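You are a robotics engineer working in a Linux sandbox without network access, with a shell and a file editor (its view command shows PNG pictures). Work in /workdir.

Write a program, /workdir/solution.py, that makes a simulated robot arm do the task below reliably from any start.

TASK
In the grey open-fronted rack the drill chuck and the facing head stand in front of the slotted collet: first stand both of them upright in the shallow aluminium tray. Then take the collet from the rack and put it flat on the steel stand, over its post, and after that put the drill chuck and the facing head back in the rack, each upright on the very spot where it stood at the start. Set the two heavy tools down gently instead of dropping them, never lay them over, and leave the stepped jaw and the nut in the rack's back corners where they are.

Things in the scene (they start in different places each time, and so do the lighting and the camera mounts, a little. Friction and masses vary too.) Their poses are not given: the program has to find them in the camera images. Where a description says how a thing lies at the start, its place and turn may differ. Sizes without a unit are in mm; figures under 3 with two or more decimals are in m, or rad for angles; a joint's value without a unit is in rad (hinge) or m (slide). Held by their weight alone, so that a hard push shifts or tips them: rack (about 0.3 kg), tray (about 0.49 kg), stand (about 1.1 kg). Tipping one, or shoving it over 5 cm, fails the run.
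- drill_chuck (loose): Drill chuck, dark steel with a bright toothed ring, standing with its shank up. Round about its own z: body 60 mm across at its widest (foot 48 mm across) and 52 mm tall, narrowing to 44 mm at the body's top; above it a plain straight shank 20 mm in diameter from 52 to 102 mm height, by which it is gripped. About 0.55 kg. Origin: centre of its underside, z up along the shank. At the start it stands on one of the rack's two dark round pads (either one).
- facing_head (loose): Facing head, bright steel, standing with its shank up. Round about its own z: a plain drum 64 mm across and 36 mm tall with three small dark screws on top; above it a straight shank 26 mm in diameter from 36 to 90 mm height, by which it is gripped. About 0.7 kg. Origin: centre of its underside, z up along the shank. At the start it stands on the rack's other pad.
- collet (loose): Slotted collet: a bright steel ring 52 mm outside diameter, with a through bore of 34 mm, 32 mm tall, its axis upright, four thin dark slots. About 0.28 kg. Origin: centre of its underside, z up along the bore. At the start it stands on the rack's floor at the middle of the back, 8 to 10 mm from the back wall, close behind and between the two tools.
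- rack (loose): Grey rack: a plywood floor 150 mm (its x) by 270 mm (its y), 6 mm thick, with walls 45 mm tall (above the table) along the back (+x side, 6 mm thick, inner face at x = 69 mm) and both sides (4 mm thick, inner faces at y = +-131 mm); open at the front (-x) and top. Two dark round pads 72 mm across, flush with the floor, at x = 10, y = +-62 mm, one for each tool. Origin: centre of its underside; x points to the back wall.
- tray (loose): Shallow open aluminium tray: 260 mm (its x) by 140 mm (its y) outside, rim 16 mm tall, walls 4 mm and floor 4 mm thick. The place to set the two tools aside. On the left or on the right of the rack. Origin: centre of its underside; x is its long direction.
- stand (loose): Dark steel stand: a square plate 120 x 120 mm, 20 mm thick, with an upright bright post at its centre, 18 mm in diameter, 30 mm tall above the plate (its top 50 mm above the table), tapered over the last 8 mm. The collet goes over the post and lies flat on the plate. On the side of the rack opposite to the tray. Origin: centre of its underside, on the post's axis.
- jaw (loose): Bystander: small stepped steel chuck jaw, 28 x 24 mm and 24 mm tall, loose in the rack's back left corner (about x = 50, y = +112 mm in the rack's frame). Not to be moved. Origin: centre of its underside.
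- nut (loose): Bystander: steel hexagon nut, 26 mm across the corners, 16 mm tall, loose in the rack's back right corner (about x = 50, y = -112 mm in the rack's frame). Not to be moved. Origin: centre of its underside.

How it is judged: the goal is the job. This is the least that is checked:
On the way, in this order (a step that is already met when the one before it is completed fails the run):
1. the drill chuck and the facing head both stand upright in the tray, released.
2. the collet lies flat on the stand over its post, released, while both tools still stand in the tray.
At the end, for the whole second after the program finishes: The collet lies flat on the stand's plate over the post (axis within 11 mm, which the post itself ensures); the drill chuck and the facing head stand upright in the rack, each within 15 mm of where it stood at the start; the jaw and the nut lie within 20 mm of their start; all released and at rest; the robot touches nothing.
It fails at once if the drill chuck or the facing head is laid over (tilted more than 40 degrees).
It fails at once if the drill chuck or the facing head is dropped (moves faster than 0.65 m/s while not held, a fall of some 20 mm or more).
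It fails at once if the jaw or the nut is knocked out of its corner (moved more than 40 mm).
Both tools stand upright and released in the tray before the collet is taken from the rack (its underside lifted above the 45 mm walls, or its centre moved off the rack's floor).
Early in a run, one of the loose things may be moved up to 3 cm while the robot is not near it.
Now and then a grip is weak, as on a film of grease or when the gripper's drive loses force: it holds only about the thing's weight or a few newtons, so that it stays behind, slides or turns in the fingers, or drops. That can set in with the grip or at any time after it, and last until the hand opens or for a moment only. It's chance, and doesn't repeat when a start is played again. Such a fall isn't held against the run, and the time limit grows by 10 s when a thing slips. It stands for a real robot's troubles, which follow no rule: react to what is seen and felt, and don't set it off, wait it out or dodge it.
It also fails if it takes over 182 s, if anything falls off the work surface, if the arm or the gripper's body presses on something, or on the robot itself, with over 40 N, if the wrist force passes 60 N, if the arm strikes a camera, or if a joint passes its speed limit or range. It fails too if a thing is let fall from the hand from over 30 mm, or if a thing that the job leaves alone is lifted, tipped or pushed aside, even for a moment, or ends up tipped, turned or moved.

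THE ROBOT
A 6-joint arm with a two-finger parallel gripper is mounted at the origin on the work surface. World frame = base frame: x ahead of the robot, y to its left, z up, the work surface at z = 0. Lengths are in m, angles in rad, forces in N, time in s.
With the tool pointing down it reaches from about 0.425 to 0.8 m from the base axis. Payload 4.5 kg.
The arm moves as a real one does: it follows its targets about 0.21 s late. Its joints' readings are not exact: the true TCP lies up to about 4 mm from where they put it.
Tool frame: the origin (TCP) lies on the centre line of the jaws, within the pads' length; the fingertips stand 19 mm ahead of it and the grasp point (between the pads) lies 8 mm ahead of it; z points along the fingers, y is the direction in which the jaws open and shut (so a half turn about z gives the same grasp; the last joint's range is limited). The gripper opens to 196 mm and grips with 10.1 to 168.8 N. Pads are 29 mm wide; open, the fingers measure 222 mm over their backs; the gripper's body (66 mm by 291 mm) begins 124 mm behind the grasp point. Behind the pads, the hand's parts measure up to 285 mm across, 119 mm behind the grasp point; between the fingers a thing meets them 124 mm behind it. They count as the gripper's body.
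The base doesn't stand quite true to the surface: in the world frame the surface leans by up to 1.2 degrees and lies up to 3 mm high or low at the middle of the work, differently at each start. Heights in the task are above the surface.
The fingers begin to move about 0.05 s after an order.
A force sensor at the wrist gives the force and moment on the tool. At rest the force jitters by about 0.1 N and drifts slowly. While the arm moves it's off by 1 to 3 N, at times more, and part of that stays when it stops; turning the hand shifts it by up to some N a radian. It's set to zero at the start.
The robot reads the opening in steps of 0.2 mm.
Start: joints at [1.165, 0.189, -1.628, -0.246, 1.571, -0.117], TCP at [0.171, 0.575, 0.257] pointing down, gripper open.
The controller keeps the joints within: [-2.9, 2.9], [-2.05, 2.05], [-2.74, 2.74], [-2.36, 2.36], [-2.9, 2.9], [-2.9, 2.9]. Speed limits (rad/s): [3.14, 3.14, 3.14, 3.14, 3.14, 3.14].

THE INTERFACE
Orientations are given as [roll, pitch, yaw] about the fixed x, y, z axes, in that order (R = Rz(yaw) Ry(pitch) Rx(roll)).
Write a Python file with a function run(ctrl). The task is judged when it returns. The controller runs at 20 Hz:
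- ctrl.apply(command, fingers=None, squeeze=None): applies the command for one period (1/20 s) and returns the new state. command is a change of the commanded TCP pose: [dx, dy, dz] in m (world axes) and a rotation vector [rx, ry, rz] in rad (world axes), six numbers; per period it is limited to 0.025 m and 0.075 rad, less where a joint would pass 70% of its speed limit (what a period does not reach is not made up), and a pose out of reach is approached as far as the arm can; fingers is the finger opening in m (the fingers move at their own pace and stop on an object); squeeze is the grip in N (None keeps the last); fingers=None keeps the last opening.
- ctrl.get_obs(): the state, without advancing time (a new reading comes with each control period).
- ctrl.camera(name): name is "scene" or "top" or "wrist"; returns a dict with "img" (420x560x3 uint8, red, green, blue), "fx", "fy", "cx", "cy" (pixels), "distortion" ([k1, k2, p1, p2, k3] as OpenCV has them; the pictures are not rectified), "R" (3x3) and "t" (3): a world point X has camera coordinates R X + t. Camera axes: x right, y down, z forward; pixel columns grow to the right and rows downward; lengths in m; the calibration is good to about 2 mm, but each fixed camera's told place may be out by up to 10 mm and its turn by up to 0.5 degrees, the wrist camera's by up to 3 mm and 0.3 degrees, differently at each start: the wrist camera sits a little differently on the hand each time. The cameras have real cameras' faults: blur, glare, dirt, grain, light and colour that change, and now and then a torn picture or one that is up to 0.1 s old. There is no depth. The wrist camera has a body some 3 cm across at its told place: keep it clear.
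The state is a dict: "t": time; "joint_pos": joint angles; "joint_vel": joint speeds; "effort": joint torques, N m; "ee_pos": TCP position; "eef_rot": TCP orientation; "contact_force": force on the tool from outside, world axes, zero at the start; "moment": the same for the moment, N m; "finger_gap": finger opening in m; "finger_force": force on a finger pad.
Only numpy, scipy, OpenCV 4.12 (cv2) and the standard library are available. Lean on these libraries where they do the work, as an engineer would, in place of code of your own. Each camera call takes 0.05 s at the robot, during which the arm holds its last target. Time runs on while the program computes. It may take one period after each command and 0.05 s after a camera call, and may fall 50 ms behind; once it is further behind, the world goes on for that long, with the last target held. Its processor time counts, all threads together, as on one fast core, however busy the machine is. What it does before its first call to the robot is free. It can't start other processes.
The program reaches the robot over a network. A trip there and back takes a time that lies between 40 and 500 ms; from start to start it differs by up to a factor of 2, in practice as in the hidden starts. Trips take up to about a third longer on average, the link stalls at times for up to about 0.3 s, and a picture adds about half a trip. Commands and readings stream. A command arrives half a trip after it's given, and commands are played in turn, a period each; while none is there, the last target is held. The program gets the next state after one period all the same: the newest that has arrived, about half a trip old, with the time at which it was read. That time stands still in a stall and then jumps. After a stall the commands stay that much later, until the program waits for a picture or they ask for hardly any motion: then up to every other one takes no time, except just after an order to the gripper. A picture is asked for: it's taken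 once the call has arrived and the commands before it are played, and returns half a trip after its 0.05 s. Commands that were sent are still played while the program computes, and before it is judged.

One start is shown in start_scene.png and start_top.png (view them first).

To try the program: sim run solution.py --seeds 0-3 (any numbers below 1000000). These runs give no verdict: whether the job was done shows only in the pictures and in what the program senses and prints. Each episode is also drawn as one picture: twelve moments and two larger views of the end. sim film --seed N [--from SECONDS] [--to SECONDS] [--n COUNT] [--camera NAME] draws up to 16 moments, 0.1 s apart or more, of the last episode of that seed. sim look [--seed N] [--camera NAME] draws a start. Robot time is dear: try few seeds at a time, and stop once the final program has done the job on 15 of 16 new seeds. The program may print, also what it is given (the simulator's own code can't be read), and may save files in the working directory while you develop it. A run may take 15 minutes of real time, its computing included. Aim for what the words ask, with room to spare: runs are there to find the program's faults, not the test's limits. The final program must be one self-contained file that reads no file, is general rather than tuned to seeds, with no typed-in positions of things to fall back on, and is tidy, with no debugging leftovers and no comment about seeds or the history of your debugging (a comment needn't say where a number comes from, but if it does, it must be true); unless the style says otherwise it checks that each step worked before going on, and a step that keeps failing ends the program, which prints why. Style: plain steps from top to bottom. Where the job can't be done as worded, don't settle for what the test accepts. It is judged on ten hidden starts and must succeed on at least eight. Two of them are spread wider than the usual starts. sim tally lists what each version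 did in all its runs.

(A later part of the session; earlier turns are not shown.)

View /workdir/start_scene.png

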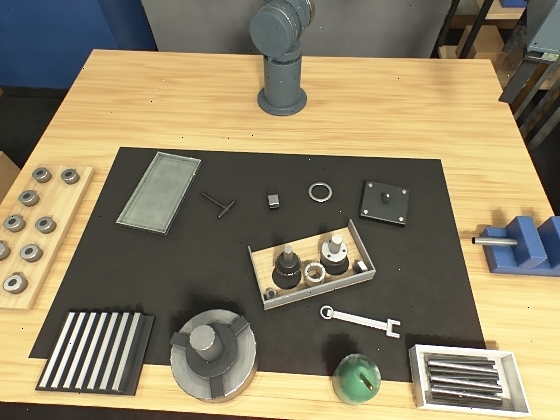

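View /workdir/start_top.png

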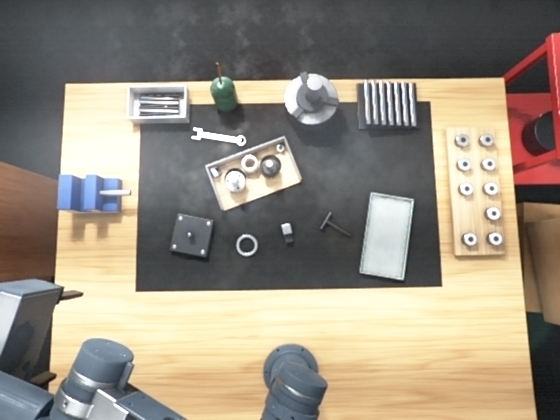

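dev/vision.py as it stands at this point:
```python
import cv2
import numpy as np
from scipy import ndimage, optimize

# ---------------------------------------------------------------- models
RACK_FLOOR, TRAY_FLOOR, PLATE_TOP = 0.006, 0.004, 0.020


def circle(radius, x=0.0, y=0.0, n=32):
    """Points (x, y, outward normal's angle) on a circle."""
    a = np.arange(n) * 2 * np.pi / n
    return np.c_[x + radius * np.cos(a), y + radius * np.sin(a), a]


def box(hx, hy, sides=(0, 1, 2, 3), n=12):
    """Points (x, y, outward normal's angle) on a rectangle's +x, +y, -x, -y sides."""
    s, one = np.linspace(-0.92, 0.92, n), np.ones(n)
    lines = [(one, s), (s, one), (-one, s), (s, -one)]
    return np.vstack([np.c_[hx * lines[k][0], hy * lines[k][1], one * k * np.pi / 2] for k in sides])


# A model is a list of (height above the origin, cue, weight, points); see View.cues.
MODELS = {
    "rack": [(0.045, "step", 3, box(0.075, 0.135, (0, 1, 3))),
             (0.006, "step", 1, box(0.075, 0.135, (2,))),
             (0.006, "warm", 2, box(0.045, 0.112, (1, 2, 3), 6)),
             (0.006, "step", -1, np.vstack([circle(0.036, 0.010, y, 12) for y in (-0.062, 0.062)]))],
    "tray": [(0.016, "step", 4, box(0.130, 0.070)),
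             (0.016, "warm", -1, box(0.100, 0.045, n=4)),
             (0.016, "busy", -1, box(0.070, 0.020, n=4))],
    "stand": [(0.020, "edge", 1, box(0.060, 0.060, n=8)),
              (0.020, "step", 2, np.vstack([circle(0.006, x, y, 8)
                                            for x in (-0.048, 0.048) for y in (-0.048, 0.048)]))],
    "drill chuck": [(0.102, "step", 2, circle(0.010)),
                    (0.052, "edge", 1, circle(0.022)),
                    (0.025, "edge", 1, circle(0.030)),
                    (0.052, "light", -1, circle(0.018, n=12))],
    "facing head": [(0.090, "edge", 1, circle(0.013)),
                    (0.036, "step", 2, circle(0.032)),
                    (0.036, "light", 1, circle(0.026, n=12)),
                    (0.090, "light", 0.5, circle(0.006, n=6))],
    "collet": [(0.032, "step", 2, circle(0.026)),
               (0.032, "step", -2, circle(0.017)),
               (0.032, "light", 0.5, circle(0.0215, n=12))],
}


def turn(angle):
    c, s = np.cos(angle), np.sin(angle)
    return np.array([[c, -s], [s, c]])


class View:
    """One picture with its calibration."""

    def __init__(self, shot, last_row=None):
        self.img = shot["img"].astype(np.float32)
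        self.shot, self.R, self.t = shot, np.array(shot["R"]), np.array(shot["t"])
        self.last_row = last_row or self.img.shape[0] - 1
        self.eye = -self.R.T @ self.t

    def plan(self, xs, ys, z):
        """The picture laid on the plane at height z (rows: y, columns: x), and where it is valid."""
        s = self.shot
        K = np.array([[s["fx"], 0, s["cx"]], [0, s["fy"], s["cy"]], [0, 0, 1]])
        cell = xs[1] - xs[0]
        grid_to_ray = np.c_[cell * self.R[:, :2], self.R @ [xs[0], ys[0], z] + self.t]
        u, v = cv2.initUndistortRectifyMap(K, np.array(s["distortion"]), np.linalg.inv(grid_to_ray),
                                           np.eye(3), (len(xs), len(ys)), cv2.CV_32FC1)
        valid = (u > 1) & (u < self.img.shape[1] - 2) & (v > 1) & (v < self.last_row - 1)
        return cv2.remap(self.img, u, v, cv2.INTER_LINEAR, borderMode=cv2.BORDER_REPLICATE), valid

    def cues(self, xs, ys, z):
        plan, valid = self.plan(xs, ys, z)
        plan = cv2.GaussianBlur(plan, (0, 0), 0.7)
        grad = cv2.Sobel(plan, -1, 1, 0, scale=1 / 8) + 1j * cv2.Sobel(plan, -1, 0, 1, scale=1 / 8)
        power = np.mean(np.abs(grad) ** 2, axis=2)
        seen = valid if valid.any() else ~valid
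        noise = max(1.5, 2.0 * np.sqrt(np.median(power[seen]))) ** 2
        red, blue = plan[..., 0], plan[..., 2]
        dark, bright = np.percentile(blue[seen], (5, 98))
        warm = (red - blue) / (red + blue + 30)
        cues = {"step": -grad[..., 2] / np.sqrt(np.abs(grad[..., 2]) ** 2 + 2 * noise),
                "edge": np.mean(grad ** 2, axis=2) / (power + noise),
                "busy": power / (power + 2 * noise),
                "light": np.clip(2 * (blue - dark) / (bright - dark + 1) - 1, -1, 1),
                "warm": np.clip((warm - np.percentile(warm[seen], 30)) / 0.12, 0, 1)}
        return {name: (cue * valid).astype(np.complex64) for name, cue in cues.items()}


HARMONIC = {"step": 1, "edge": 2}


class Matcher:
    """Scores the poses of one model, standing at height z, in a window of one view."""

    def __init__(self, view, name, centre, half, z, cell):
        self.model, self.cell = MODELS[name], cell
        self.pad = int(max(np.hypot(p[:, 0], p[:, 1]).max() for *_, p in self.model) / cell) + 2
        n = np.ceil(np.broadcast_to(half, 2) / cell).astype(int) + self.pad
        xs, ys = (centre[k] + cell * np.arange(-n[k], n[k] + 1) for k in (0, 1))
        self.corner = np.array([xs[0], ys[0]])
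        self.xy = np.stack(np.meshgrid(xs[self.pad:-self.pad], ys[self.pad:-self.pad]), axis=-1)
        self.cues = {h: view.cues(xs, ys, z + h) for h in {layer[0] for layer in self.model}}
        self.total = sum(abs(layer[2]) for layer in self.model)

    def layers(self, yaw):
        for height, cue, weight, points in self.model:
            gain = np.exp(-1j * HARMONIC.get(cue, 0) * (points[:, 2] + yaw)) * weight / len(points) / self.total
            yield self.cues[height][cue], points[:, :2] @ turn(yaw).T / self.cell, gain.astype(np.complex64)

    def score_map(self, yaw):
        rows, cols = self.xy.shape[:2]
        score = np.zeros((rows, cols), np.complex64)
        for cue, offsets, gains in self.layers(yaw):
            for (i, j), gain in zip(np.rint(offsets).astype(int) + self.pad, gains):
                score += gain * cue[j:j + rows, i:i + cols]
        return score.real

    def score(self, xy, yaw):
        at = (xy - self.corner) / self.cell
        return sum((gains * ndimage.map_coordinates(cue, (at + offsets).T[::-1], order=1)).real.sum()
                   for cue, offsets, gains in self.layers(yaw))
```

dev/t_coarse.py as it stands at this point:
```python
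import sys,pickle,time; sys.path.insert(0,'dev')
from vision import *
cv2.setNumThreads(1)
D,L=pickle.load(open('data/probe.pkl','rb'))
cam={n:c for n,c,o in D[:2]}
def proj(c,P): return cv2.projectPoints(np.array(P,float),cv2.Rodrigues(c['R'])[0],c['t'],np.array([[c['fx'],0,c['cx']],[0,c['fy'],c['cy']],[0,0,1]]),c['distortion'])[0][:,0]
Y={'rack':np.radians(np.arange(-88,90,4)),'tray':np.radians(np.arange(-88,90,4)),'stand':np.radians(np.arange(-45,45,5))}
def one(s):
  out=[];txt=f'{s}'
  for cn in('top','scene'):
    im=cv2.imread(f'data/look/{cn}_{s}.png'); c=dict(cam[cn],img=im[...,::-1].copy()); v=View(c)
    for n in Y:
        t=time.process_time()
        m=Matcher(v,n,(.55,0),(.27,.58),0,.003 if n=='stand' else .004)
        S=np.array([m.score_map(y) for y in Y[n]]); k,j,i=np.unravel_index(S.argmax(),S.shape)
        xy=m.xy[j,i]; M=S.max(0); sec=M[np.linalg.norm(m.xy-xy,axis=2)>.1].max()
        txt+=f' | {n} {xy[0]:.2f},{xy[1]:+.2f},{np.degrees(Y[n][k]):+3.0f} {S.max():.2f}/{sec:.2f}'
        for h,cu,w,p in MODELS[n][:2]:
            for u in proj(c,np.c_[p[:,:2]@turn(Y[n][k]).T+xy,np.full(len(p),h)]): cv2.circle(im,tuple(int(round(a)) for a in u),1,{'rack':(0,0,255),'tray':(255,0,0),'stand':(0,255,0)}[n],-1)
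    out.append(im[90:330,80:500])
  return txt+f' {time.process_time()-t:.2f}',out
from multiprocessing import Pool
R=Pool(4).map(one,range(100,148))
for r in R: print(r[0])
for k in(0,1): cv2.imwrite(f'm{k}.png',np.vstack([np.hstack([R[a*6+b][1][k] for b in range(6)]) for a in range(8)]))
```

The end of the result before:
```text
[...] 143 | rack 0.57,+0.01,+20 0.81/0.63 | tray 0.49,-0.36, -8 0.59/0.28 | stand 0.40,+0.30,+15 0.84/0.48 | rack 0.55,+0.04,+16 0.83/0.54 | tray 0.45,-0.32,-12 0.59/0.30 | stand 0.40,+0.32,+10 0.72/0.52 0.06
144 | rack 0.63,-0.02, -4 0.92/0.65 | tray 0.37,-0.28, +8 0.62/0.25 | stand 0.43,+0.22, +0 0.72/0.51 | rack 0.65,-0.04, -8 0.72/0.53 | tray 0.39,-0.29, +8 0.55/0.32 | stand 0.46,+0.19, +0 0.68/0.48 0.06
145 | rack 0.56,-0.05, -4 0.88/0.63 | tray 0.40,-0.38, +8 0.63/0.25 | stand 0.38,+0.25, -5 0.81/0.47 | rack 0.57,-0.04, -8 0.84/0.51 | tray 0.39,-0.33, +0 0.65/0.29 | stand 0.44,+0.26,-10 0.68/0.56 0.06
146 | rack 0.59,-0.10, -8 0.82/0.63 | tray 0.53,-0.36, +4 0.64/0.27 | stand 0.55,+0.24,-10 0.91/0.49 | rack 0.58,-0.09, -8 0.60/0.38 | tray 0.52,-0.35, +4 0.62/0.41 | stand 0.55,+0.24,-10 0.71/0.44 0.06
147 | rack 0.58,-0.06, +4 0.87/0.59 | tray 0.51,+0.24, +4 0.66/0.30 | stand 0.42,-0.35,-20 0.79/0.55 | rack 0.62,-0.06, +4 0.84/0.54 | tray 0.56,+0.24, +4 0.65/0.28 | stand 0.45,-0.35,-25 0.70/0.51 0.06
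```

```bash
cd /workdir; cat > solution.py <<'E'
"""Clear two tools out of a rack, put the collet on its stand, and put the tools back.

The fixed cameras find the rack, the tray and the stand roughly; the wrist camera measures
each thing from above just before it is used, and again afterwards as a check. All of it is
done by matching outlines of known size. Things are set down by feel. Units: m, rad, N, s.
"""
from dataclasses import dataclass

import cv2
import numpy as np
from scipy import ndimage, optimize

cv2.setNumThreads(1)

PERIOD = 0.05
FINGERTIP = 0.019                       # ahead of the TCP
FINGER_THICKNESS, FINGER_WIDTH = 0.013, 0.029
INNER_REACH = 0.425
LOOK_HEIGHT = 0.18                      # of the TCP; the empty hand also travels at this height
HAND_ROW = 265                          # the hand hides the wrist picture below this row
SQUEEZE = 40.0
TRIES = 4

RACK_FLOOR, RACK_WALL, TRAY_FLOOR, PLATE_TOP, POST_TOP = 0.006, 0.045, 0.004, 0.020, 0.050


class Failure(Exception):
    """A step did not work."""


@dataclass
class Fixture:
    name: str
    xy: np.ndarray
    yaw: float
    z: float = 0.0

    def point(self, x, y):
        return self.xy + turn(self.yaw) @ [x, y]


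@dataclass
class Part:
    name: str
    radius: float                       # at its widest
    height: float
    grip_width: float
    grip_height: float                  # of the fingertips above its underside
    xy: np.ndarray = None
    z: float = RACK_FLOOR               # of its underside
    yaw: float = 0.0


def turn(angle):
    c, s = np.cos(angle), np.sin(angle)
    return np.array([[c, -s], [s, c]])


def bearing(xy):
    return np.arctan2(xy[1], xy[0])


def distance(a, b):
    return np.linalg.norm(np.subtract(a, b), axis=-1)


# ------------------------------------------------------------------ seeing

def circle(radius, x=0.0, y=0.0, n=32):
    """Points (x, y, angle of the outward normal) on a circle."""
    a = np.arange(n) * 2 * np.pi / n
    return np.c_[x + radius * np.cos(a), y + radius * np.sin(a), a]


def box(half_x, half_y, sides=(0, 1, 2, 3), n=12):
    """Points (x, y, angle of the outward normal) on a rectangle's +x, +y, -x, -y sides."""
    s, one = np.linspace(-0.92, 0.92, n), np.ones(n)
    lines = [(one, s), (s, one), (-one, s), (s, -one)]
    return np.vstack([np.c_[half_x * lines[k][0], half_y * lines[k][1], one * k * np.pi / 2]
                      for k in sides])


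# How each thing looks from above: layers of (height, cue, weight, points). See View.cues.
MODELS = {
    "rack": [(0.045, "step", 3, box(0.075, 0.135, (0, 1, 3))),
             (0.006, "step", 1, box(0.075, 0.135, (2,))),
             (0.006, "step", -1, np.vstack([circle(0.036, 0.010, y, 12) for y in (-0.062, 0.062)])),
             (0.006, "warm", 2, box(0.045, 0.112, (1, 2, 3), 6)),
             (0.006, "warm", -2, box(0.105, 0.165, n=6))],
    "tray": [(0.016, "step", 4, box(0.130, 0.070)),
             (0.016, "warm", -1, box(0.100, 0.045, n=4)),
             (0.016, "busy", -1, box(0.070, 0.020, n=4))],
    "stand": [(0.020, "edge", 1, box(0.060, 0.060, n=8)),
              (0.020, "step", 2, np.vstack([circle(0.006, x, y, 8)
                                            for x in (-0.048, 0.048) for y in (-0.048, 0.048)]))],
    "drill chuck": [(0.102, "step", 2, circle(0.010)),
                    (0.052, "edge", 1, circle(0.022)),
                    (0.025, "edge", 1, circle(0.030)),
                    (0.052, "light", -1, circle(0.018, n=12))],
    "facing head": [(0.090, "edge", 1, circle(0.013)),
                    (0.036, "step", 2, circle(0.032)),
                    (0.036, "light", 1, circle(0.026, n=12)),
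                    (0.090, "light", 0.5, circle(0.006, n=6))],
    "collet": [(0.032, "step", 2, circle(0.026)),
               (0.032, "step", -2, circle(0.017)),
               (0.032, "light", 0.5, circle(0.0215, n=12))],
}
HARMONIC = {"step": 1, "edge": 2}       # how a cue's phase follows the direction of an outline
GOOD_MATCH = 0.30


class View:
    """One picture with its calibration; `shift` corrects the camera's place."""

    def __init__(self, shot, shift=(0.0, 0.0), last_row=None):
        self.img = shot["img"].astype(np.float32)
        self.K = np.array([[shot["fx"], 0, shot["cx"]], [0, shot["fy"], shot["cy"]], [0, 0, 1]])
        self.distortion = np.array(shot["distortion"])
        self.R = np.array(shot["R"])
        self.t = np.array(shot["t"]) - self.R[:, :2] @ shift
        self.last_row = last_row or self.img.shape[0] - 1

    def cues(self, xs, ys, z):
        """Maps, on the level plane at height z, that depend little on the lighting.

        step: direction from light to dark in blue (in which wood is dark and steel is light);
        edge: doubled direction of any edge; busy: any edge at all; light: bright steel;
        warm: the colour of wood. Directions are complex numbers. Rows are y, columns x.
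        """
        grid_to_ray = np.c_[(xs[1] - xs[0]) * self.R[:, :2], self.R @ [xs[0], ys[0], z] + self.t]
        u, v = cv2.initUndistortRectifyMap(self.K, self.distortion, np.linalg.inv(grid_to_ray),
                                           np.eye(3), (len(xs), len(ys)), cv2.CV_32FC1)
        valid = (u > 1) & (u < self.img.shape[1] - 2) & (v > 1) & (v < self.last_row - 1)
        seen = valid if valid.any() else ~valid
        plan = cv2.remap(self.img, u, v, cv2.INTER_LINEAR, borderMode=cv2.BORDER_REPLICATE)
        plan = cv2.GaussianBlur(plan, (0, 0), 0.7)
        grad = cv2.Sobel(plan, -1, 1, 0, scale=1 / 8) + 1j * cv2.Sobel(plan, -1, 0, 1, scale=1 / 8)
        power = np.mean(np.abs(grad) ** 2, axis=2)
        noise = max(1.5, 2.0 * np.sqrt(np.median(power[seen]))) ** 2
        red, blue = plan[..., 0], plan[..., 2]
        dark, bright = np.percentile(blue[seen], (5, 98))
        warm = (red - blue) / (red + blue + 30)
        cues = {"step": -grad[..., 2] / np.sqrt(np.abs(grad[..., 2]) ** 2 + 2 * noise),
                "edge": np.mean(grad ** 2, axis=2) / (power + noise),
                "busy": power / (power + 2 * noise),
                "light": np.clip(2 * (blue - dark) / (bright - dark + 1) - 1, -1, 1),
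                "warm": np.clip((warm - np.percentile(warm[seen], 30)) / 0.12, 0, 1)}
        return {name: (cue * valid).astype(np.complex64) for name, cue in cues.items()}


class Matcher:
    """Scores the poses of one model, standing at height z, in a window of one view."""

    def __init__(self, view, name, centre, half, z, cell):
        self.model, self.cell = MODELS[name], cell
        self.pad = int(max(np.hypot(p[:, 0], p[:, 1]).max() for *_, p in self.model) / cell) + 2
        n = np.ceil(np.broadcast_to(half, 2) / cell).astype(int) + self.pad
        xs, ys = (centre[k] + cell * np.arange(-n[k], n[k] + 1) for k in (0, 1))
        self.corner = np.array([xs[0], ys[0]])
        self.xy = np.stack(np.meshgrid(xs[self.pad:-self.pad], ys[self.pad:-self.pad]), axis=-1)
        self.cues = {h: view.cues(xs, ys, z + h) for h in {layer[0] for layer in self.model}}

    def layers(self, yaw):
        total = sum(abs(layer[2]) for layer in self.model)
        for height, cue, weight, points in self.model:
            phase = np.exp(-1j * HARMONIC.get(cue, 0) * (points[:, 2] + yaw))
            gains = (phase * weight / len(points) / total).astype(np.complex64)
            yield self.cues[height][cue], points[:, :2] @ turn(yaw).T / self.cell, gains

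    def scores(self, yaws):
        """The score of every yaw and every place in the window."""
        rows, cols = self.xy.shape[:2]
        scores = np.zeros((len(yaws), rows, cols), np.complex64)
        for score, yaw in zip(scores, yaws):
            for cue, offsets, gains in self.layers(yaw):
                for (i, j), gain in zip(np.rint(offsets).astype(int) + self.pad, gains):
                    score += gain * cue[j:j + rows, i:i + cols]
        return scores.real

    def peak(self, scores, yaws):
        k, j, i = np.unravel_index(scores.argmax(), scores.shape)
        return self.xy[j, i], yaws[k], scores[k, j, i]

    def best(self, yaws):
        """The best place, yaw and score, refined between the grid's points."""
        xy, yaw, _ = self.peak(self.scores(yaws), yaws)
        free = 3 if len(yaws) > 1 else 2

        def pose(p):
            return xy + p[:2] * self.cell, yaw + 0.02 * p[2:].sum()

        def cost(p):
            place, angle = pose(p)
            at = (place - self.corner) / self.cell
            return -sum((gains * ndimage.map_coordinates(cue, (at + offsets).T[::-1], order=1)).real.sum()
                        for cue, offsets, gains in self.layers(angle))

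        fit = optimize.minimize(cost, np.zeros(free), method="Nelder-Mead", options={
            "initial_simplex": np.vstack([np.zeros(free), 0.6 * np.eye(free)]), "xatol": 0.05})
        return *pose(fit.x), -fit.fun


def measure(view, thing, half):
    """Place, yaw and score of a thing within `half` of where it is thought to be."""
    if isinstance(thing, Part):
        return Matcher(view, thing.name, thing.xy, half, thing.z, 0.001).best([0.0])
    yaws = thing.yaw + np.radians(np.arange(-16, 17, 2))
    return Matcher(view, thing.name, thing.xy, half, thing.z, 0.0015).best(yaws)


def survey(ctrl):
    """Find the rack, the tray and the stand roughly, with the two fixed cameras."""
    views = [View(ctrl.camera(name)) for name in ("top", "scene")]
    found = []
    for name, span, cell in (("rack", 90, 0.004), ("tray", 90, 0.004), ("stand", 45, 0.003)):
        yaws = np.radians(np.arange(-span, span, 4))
        top, scene = (Matcher(view, name, (0.55, 0.0), (0.30, 0.60), 0.0, cell) for view in views)
        slack = 2 * int(0.02 / cell) + 1            # the two cameras may disagree by this much
        scores = top.scores(yaws) + 0.5 * ndimage.maximum_filter(scene.scores(yaws), (3, slack, slack))
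        for other in found:
            scores[:, distance(top.xy, other.xy) < 0.12] = -1
        xy, yaw, score = top.peak(scores, yaws)
        if score < 1.5 * GOOD_MATCH:
            raise Failure(f"the fixed cameras do not show the {name}")
        found.append(Fixture(name, xy, yaw))
    return found


# ------------------------------------------------------------------ moving

class Arm:
    """The arm with its hand pointing down; `pos` and `yaw` are the commanded pose."""

    def __init__(self, ctrl):
        self.ctrl, self.obs = ctrl, ctrl.get_obs()
        self.pos, self.yaw = np.array(self.obs["ee_pos"]), self.obs["eef_rot"][2]
        self.fingers = self.obs["finger_gap"]
        self.held = None
        shot = ctrl.camera("wrist")
        eye = -np.transpose(shot["R"]) @ shot["t"]
        self.camera_offset = turn(-self.yaw) @ (eye - self.pos)[:2]
        self.camera_error = np.zeros(2)

    def step(self, pos=None, yaw=None):
        """One period. Notices at once when a held thing has gone."""
        pos = self.pos if pos is None else np.array(pos)
        yaw = self.yaw if yaw is None else yaw
        self.obs = self.ctrl.apply(np.r_[pos - self.pos, 0, 0, yaw - self.yaw], self.fingers, SQUEEZE)
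        self.pos, self.yaw = pos, yaw
        if self.held and abs(self.obs["finger_gap"] - self.held.grip_width) > 0.005:
            part, self.held = self.held, None
            part.xy = np.array(self.obs["ee_pos"][:2])
            raise Failure(f"the {part.name} slipped out of the fingers")

    def force(self, periods=4):
        """The mean wrist force while the arm stands still."""
        readings = []
        for _ in range(periods):
            self.step()
            readings.append(self.obs["contact_force"])
        return np.mean(readings, axis=0)

    def glide(self, xy, z, yaw=None, speed=0.25):
        """Send a smooth straight move; the arm is still on its way when this returns."""
        start, start_yaw = self.pos, self.yaw
        way, spin = np.r_[xy, z] - start, 0.0 if yaw is None else yaw - start_yaw
        length = np.linalg.norm(way)
        duration = max(length / speed, np.sqrt(length / 0.2), abs(spin) / 0.85, 2 * PERIOD)
        for s in (1 - np.cos(np.linspace(0, np.pi, int(duration / PERIOD) + 2)[1:])) / 2:
            self.step(start + s * way, start_yaw + s * spin)

    def settle(self, tolerance=0.0007):
        """Wait for the arm to arrive; if it stops short, send it the rest of the way."""
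        for _ in range(3):
            for _ in range(30):
                self.step()
                if (distance(self.obs["ee_pos"], self.pos) < tolerance
                        and abs(self.obs["eef_rot"][2] - self.yaw) < 5 * tolerance):
                    return
            goal, yaw = self.pos, self.yaw
            self.pos, self.yaw = np.array(self.obs["ee_pos"]), self.obs["eef_rot"][2]
            self.glide(goal[:2], goal[2], yaw, speed=0.05)
        raise Failure("the arm does not reach its target")

    def move(self, xy, z, yaw=None, speed=0.25):
        self.glide(xy, z, yaw, speed)
        self.settle()

    def lower(self, z, lead, rest_force, limit):
        """Go down to z, with the target never more than `lead` below the arm.

        Stops, and returns True, if the upward force grows by `limit` over `rest_force`.
        """
        for _ in range(300):
            now = self.obs["ee_pos"][2]
            if self.obs["contact_force"][2] - rest_force > limit:
                self.step(np.r_[self.pos[:2], min(now, self.pos[2] + 0.02)])
                return True
            if now < z + lead / 4:
                return False
            target = max(z, now - lead, self.pos[2] - lead / 5)
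            self.step(np.r_[self.pos[:2], min(target, self.pos[2])])
        raise Failure("the arm does not go down")

    def set_fingers(self, opening, speed):
        """Move the fingers at a given speed and wait until they have stopped."""
        n = int(abs(opening - self.fingers) / speed / PERIOD) + 2
        for self.fingers in np.linspace(self.fingers, opening, n)[1:]:
            self.step()
        readings = []
        while len(readings) < 5 or readings[-1][0] == readings[-4][0] or abs(readings[-1][1] - readings[-4][1]) > 0.0005:
            self.step()
            readings.append((self.obs["t"], self.obs["finger_gap"]))

    def hover(self, xy, yaw, z=LOOK_HEIGHT, speed=0.25):
        """Bring the wrist camera above xy, as nearly as the arm's reach allows."""
        tcp = xy - turn(yaw) @ self.camera_offset
        self.move(tcp * max(1.0, INNER_REACH / np.linalg.norm(tcp)), z, yaw, speed)

    def view(self):
        return View(self.ctrl.camera("wrist"), turn(self.yaw) @ self.camera_error, HAND_ROW)

    def locate(self, thing, half):
        """Update a thing's pose from two wrist pictures that agree."""
        seen = []
        for _ in range(5):
            xy, yaw, score = measure(self.view(), thing, half)
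            if score > GOOD_MATCH:
                for earlier in seen:
                    if distance(xy, earlier) < 0.002:
                        thing.xy, thing.yaw = (xy + earlier) / 2, yaw
                        return
                seen.append(xy)
        raise Failure(f"the wrist camera does not show the {thing.name} where it should be")


# ------------------------------------------------------------------ the steps

def calibrate(arm, rack):
    """Find the wrist camera's mounting error: it makes the rack seem to move as the hand turns."""
    arm.camera_error = np.zeros(2)
    rows, places = [], []
    for swing in (1.1, -1.1, 0.0):
        arm.hover(rack.xy, bearing(rack.xy) + swing)
        arm.locate(rack, 0.05)
        rows.append(np.c_[np.eye(2), -turn(arm.yaw)])
        places.append(rack.xy)
    A, b = np.vstack(rows), np.concatenate(places)
    solution = np.linalg.lstsq(A, b, rcond=None)[0]
    if np.abs(A @ solution - b).max() > 0.002:
        raise Failure("the views of the rack do not agree")
    rack.xy, arm.camera_error = solution[:2], solution[2:]


def find_parts(arm, rack, parts):
    """Find the tools and the collet, anywhere on the rack's floor."""
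    views = [arm.view() for _ in range(3)]
    for k, part in enumerate(parts):
        matchers = [Matcher(view, part.name, rack.xy, 0.13, part.z, 0.0012) for view in views]
        scores = np.mean([matcher.scores([0.0]) for matcher in matchers], axis=0)
        grid = matchers[0].xy
        scores[:, (np.abs((grid - rack.xy) @ turn(rack.yaw)) > (0.075, 0.115)).any(axis=-1)] = -1
        for other in parts[:k]:
            scores[:, distance(grid, other.xy) < 0.045] = -1
        part.xy, _, score = matchers[0].peak(scores, [0.0])
        if score < GOOD_MATCH:
            raise Failure(f"the {part.name} is not in the rack")


def obstacles(scene, part):
    """What stands in the way of a part or the fingers, as discs (x, y, radius, top)."""
    rack, tray, stand, parts = scene
    discs = [(*p.xy, p.radius, p.z + p.height) for p in parts if p is not part]
    discs += [(*rack.point(x, y), 0.003, RACK_WALL) for x, y, _ in box(0.072, 0.133, (0, 1, 3), 40)]
    discs += [(*rack.point(0.050, y), 0.019, 0.030) for y in (-0.112, 0.112)]
    discs += [(*tray.point(x, y), 0.002, 0.016) for x, y, _ in box(0.128, 0.068, n=40)]
    discs += [(*stand.xy, 0.009, POST_TOP)]
    return np.array(discs)


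def open_width(part):
    return part.grip_width + 0.022


def hand_yaw(scene, part, xy, z):
    """The yaw nearest to the arm's own direction that leaves the open fingers room."""
    discs = obstacles(scene, part)
    discs = discs[discs[:, 3] > z + part.grip_height - 0.008]
    middle = (0.0, (open_width(part) + FINGER_THICKNESS) / 2)
    half_size = (FINGER_WIDTH / 2, FINGER_THICKNESS / 2)

    def merit(swing):
        local = np.abs((discs[:, :2] - xy) @ turn(bearing(xy) + swing))
        room = np.linalg.norm(np.maximum(np.abs(local - middle) - half_size, 0), axis=1) - discs[:, 2]
        return min(room.min(), 0.014) - 0.002 * abs(swing)

    return bearing(xy) + max(np.radians(np.arange(-90, 91, 3)), key=merit)


def carry_height(scene, part, goal):
    """The height of a part's underside that clears everything on the straight way to the goal."""
    discs = obstacles(scene, part)
    way = np.linspace(part.xy, goal, 60)
    room = distance(way[:, None], discs[:, :2]).min(axis=0) - discs[:, 2] - part.radius
    return discs[room < 0.008, 3].max(initial=RACK_WALL) + 0.025


def pick(arm, part, yaw):
    """Grip a part; returns the height of the TCP above its underside."""
    arm.fingers = open_width(part)
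    arm.glide(part.xy, 0.15, yaw)
    arm.settle(0.0015)
    grip = part.grip_height + FINGERTIP
    if arm.lower(part.z + grip, 0.015, arm.force()[2], 8.0):
        raise Failure(f"the fingers met something on the way to the {part.name}")
    arm.settle()
    arm.set_fingers(part.grip_width - 0.010, 0.05)
    if abs(arm.obs["finger_gap"] - part.grip_width) > 0.003:
        raise Failure(f"the fingers did not close on the {part.name}")
    arm.fingers, arm.held = 0.0, part
    return grip


def set_down(arm, part, z, grip):
    """Lower the held part until the surface at about z carries it."""
    rest = arm.force()[2]
    touched = (arm.lower(z + grip + 0.016, 0.008, rest, 5.0)
               or arm.lower(z + grip - 0.016, 0.002, rest, 3.0))
    if not touched:
        raise Failure(f"the {part.name} found nothing to stand on")


def let_go(arm, part):
    """Open the fingers and take the hand straight up."""
    arm.held = None
    arm.fingers = arm.obs["finger_gap"]
    arm.set_fingers(open_width(part), 0.08)
    arm.glide(arm.pos[:2], LOOK_HEIGHT, speed=0.15)


def transfer(arm, scene, part, goal, z, tolerance):
    """Put a part at `goal`, on a surface at height z, and see that it stands there."""
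    half = 0.04
    for attempt in range(TRIES + 1):
        arm.hover(part.xy, bearing(part.xy))
        arm.locate(part, half)
        if distance(part.xy, goal) < tolerance:
            return
        if attempt == TRIES:
            raise Failure(f"the {part.name} is still not in its place after {TRIES} tries")
        try:
            grip = pick(arm, part, hand_yaw(scene, part, part.xy, part.z))
            height = carry_height(scene, part, goal) + grip
            arm.glide(part.xy, height, speed=0.1)
            arm.settle(0.005)
            arm.move(goal, height, hand_yaw(scene, part, goal, z), speed=0.17)
            set_down(arm, part, z, grip)
            part.xy, part.z, half = goal, z, 0.04
        except Failure as trouble:
            print(f"Trying again: {trouble}.")
            half = 0.10
        let_go(arm, part)


def retry(step, *args):
    for _ in range(2):
        try:
            return step(*args)
        except Failure as trouble:
            print(f"Trying again: {trouble}.")
    return step(*args)


def do_job(ctrl):
    arm = Arm(ctrl)
    chuck = Part("drill chuck", radius=0.030, height=0.102, grip_width=0.020, grip_height=0.066)
    head = Part("facing head", radius=0.032, height=0.090, grip_width=0.026, grip_height=0.054)
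    collet = Part("collet", radius=0.026, height=0.032, grip_width=0.052, grip_height=0.012)
    parts = [head, chuck, collet]

    # 1. Find everything, and note where the tools stand.
    rack, tray, stand = retry(survey, ctrl)
    scene = (rack, tray, stand, parts)
    retry(calibrate, arm, rack)
    retry(find_parts, arm, rack, parts)
    tools = sorted([chuck, head], key=lambda tool: distance(tool.xy, tray.xy))
    homes = [tool.xy for tool in tools]

    # 2. Stand the tools in the tray: the nearer one first, at the far end.
    arm.hover(tray.xy, bearing(tray.xy))
    arm.locate(tray, 0.06)
    spots = sorted([tray.point(x, 0) for x in (-0.055, 0.055)], key=lambda xy: -distance(xy, rack.xy))
    for tool, spot in zip(tools, spots):
        transfer(arm, scene, tool, spot, TRAY_FLOOR, 0.015)

    # 3. Put the collet over the post.
    arm.hover(stand.xy, bearing(stand.xy))
    arm.locate(stand, 0.06)
    transfer(arm, scene, collet, stand.xy, PLATE_TOP, 0.010)

    # 4. Put the tools back, the last one out first.
    for tool, home in zip(tools[::-1], homes[::-1]):
        transfer(arm, scene, tool, home, RACK_FLOOR, 0.006)


def run(ctrl):
    try:
        do_job(ctrl)
        print("Done.")
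    except Failure as trouble:
        print(f"Stopped: {trouble}.")
E
cat > dev/footer.py <<'E'


# ---- development logging
import pickle as _pk, os as _os, hashlib as _h
_run = run
class _Log:
    def __init__(s, c): s.c=c; s.L=[]; s.S=[]; s.E=[]; s.t=0
    def get_obs(s): return s.c.get_obs()
    def apply(s, cmd, fingers=None, squeeze=None):
        o=s.c.apply(cmd,fingers,squeeze); s.L.append((np.array(cmd),fingers,o)); s.t=o['t']; return o
    def camera(s, n):
        c=s.c.camera(n); s.S.append((n,s.t,c)); return c
def run(ctrl):
    g=globals(); L=_Log(ctrl); np.set_printoptions(precision=4,suppress=True)
    pr=print
    def ev(*a): L.E.append((L.t,' '.join(str(x) for x in a)))
    def p2(*a): ev(*a); pr(f'[{L.t:.1f}]',*a)
    g['print']=p2
    m=g['measure']
    def m2(v,th,half,*a):
        b=(th.name,th.xy.copy(),th.z,th.yaw,half,v.t.copy()); r=m(v,th,half,*a); ev('measure',len(L.S)-1,th.name,r[0],'d',(r[0]-th.xy)*1000,f'yaw {r[1]:.3f} score {r[2]:.2f}'); M.append((len(L.S)-1,b,r)); return r
    M=[]; g['measure']=m2
    def wrap(n):
        f=g[n]
        def w(*a,**k):
            ev('>',n,*[getattr(x,'name','') for x in a]); r=f(*a,**k)
            if n=='calibrate': ev('camera_error',a[0].camera_error*1000)
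            if n=='find_parts': ev([(p.name,p.xy) for p in a[2]]); L.camera('top')
            if n in('survey','hand_yaw','carry_height','hang'): ev('=',r)
            if n in('set_down','pick'): ev('z',a[0].obs['ee_pos'],a[0].obs['contact_force'],a[0].obs['finger_gap'],r)
            return r
        g[n]=w
    for n in('survey','calibrate','find_parts','pick','set_down','let_go','transfer','hand_yaw','carry_height','hang'):
        if n in g: wrap(n)
    try: _run(L); L.camera('top'); L.camera('scene')
    finally:
        k=len([f for f in _os.listdir('data') if f.startswith('run_')])
        fn='data/run_%03d_%s.pkl'%(k,_h.md5(L.S[1][2]['t'].tobytes()).hexdigest()[:4])
        _pk.dump(dict(L=L.L,S=L.S,E=L.E,M=M),open(fn,'wb')); pr(fn)
E
cat > dev/go.sh <<'E'
cd /workdir; cat solution.py dev/footer.py > dev/logged.py; sim run dev/logged.py --seeds $1
E
cat > dev/ev.py <<'E'
import pickle,sys,glob
for a in sys.argv[1:]:
  for f in sorted(glob.glob(f'data/run_*{a}*.pkl')):
    print(f)
    for t,e in pickle.load(open(f,'rb'))['E']: print(f'{t:6.1f}',e)
E
cat > dev/t_fine.py <<'E'
import sys,pickle,time; sys.path.insert(0,'.')
from solution import *
D,L=pickle.load(open('data/probe.pkl','rb'))
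class C:
    def camera(s,n): return [c for m,c,o in D if m==n][0]
t=time.process_time(); r,tr,st=survey(C()); print(r,tr,st,time.process_time()-t)
W=[View(c,last_row=265) for n,c,o in D if n=='wrist']
for k,th in((1,st),(2,r),(3,r),(5,tr)):
    t=time.process_time();print(th.name,measure(W[k],th,.05),time.process_time()-t)
class A:
    def view(s): return W[2]
P=[Part(n,0,0,0,0) for n in('facing head','drill chuck','collet')]
t=time.process_time();find_parts(A(),r,P);print(time.process_time()-t)
for p in P:
    for k in(2,3): t=time.process_time();print(p.name,p.xy,measure(W[k],p,.04),time.process_time()-t)
E
python3 dev/t_fine.py
```

```text
Fixture(name='rack', xy=array([ 0.558, -0.048]), yaw=np.float64(0.17453292519943295), z=0.0) Fixture(name='tray', xy=array([ 0.418, -0.292]), yaw=np.float64(-0.03490658503988659), z=0.0) Fixture(name='stand', xy=array([0.523, 0.417]), yaw=np.float64(0.05235987755982989), z=0.0) 0.969538287
stand (array([0.52609744, 0.40422603]), np.float64(0.034151321930440036), np.float64(0.7326642274856567)) 0.014175231000000066
rack (array([ 0.56237556, -0.06007267]), np.float64(0.14158016032158413), np.float64(0.6936285495758057)) 0.04280872300000005
rack (array([ 0.56447407, -0.05900611]), np.float64(0.12382190213235356), np.float64(0.4308526813983917)) 0.039815379999999845
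tray (array([ 0.4156656 , -0.31722153]), np.float64(-0.042536057492842304), np.float64(0.42077454924583435)) 0.020694906000000124
0.19839245199999977
facing head [0.5676 0.0012] (array([0.56764064, 0.00157048]), np.float64(0.0), np.float64(0.5531788468360901)) 0.010729498999999976
facing head [0.5676 0.0012] (array([0.5701729 , 0.00220522]), np.float64(0.0), np.float64(0.5526499152183533)) 0.009706087000000085
drill chuck [ 0.5604 -0.1272] (array([ 0.5607137 , -0.12700301]), np.float64(0.0), np.float64(0.5110432505607605)) 0.012613111000000288
drill chuck [ 0.5604 -0.1272] (array([ 0.56096035, -0.12753533]), np.float64(0.0), np.float64(0.41664087772369385)) 0.0124428489999997
collet [ 0.5976 -0.0552] (array([ 0.5956, -0.0552]), np.float64(0.0), np.float64(0.8138288855552673)) 0.0062621350000000575
collet [ 0.5976 -0.0552] (array([ 0.59924903, -0.05408939]), np.float64(0.0), np.float64(0.7758257389068604)) 0.0059143850000000775
```

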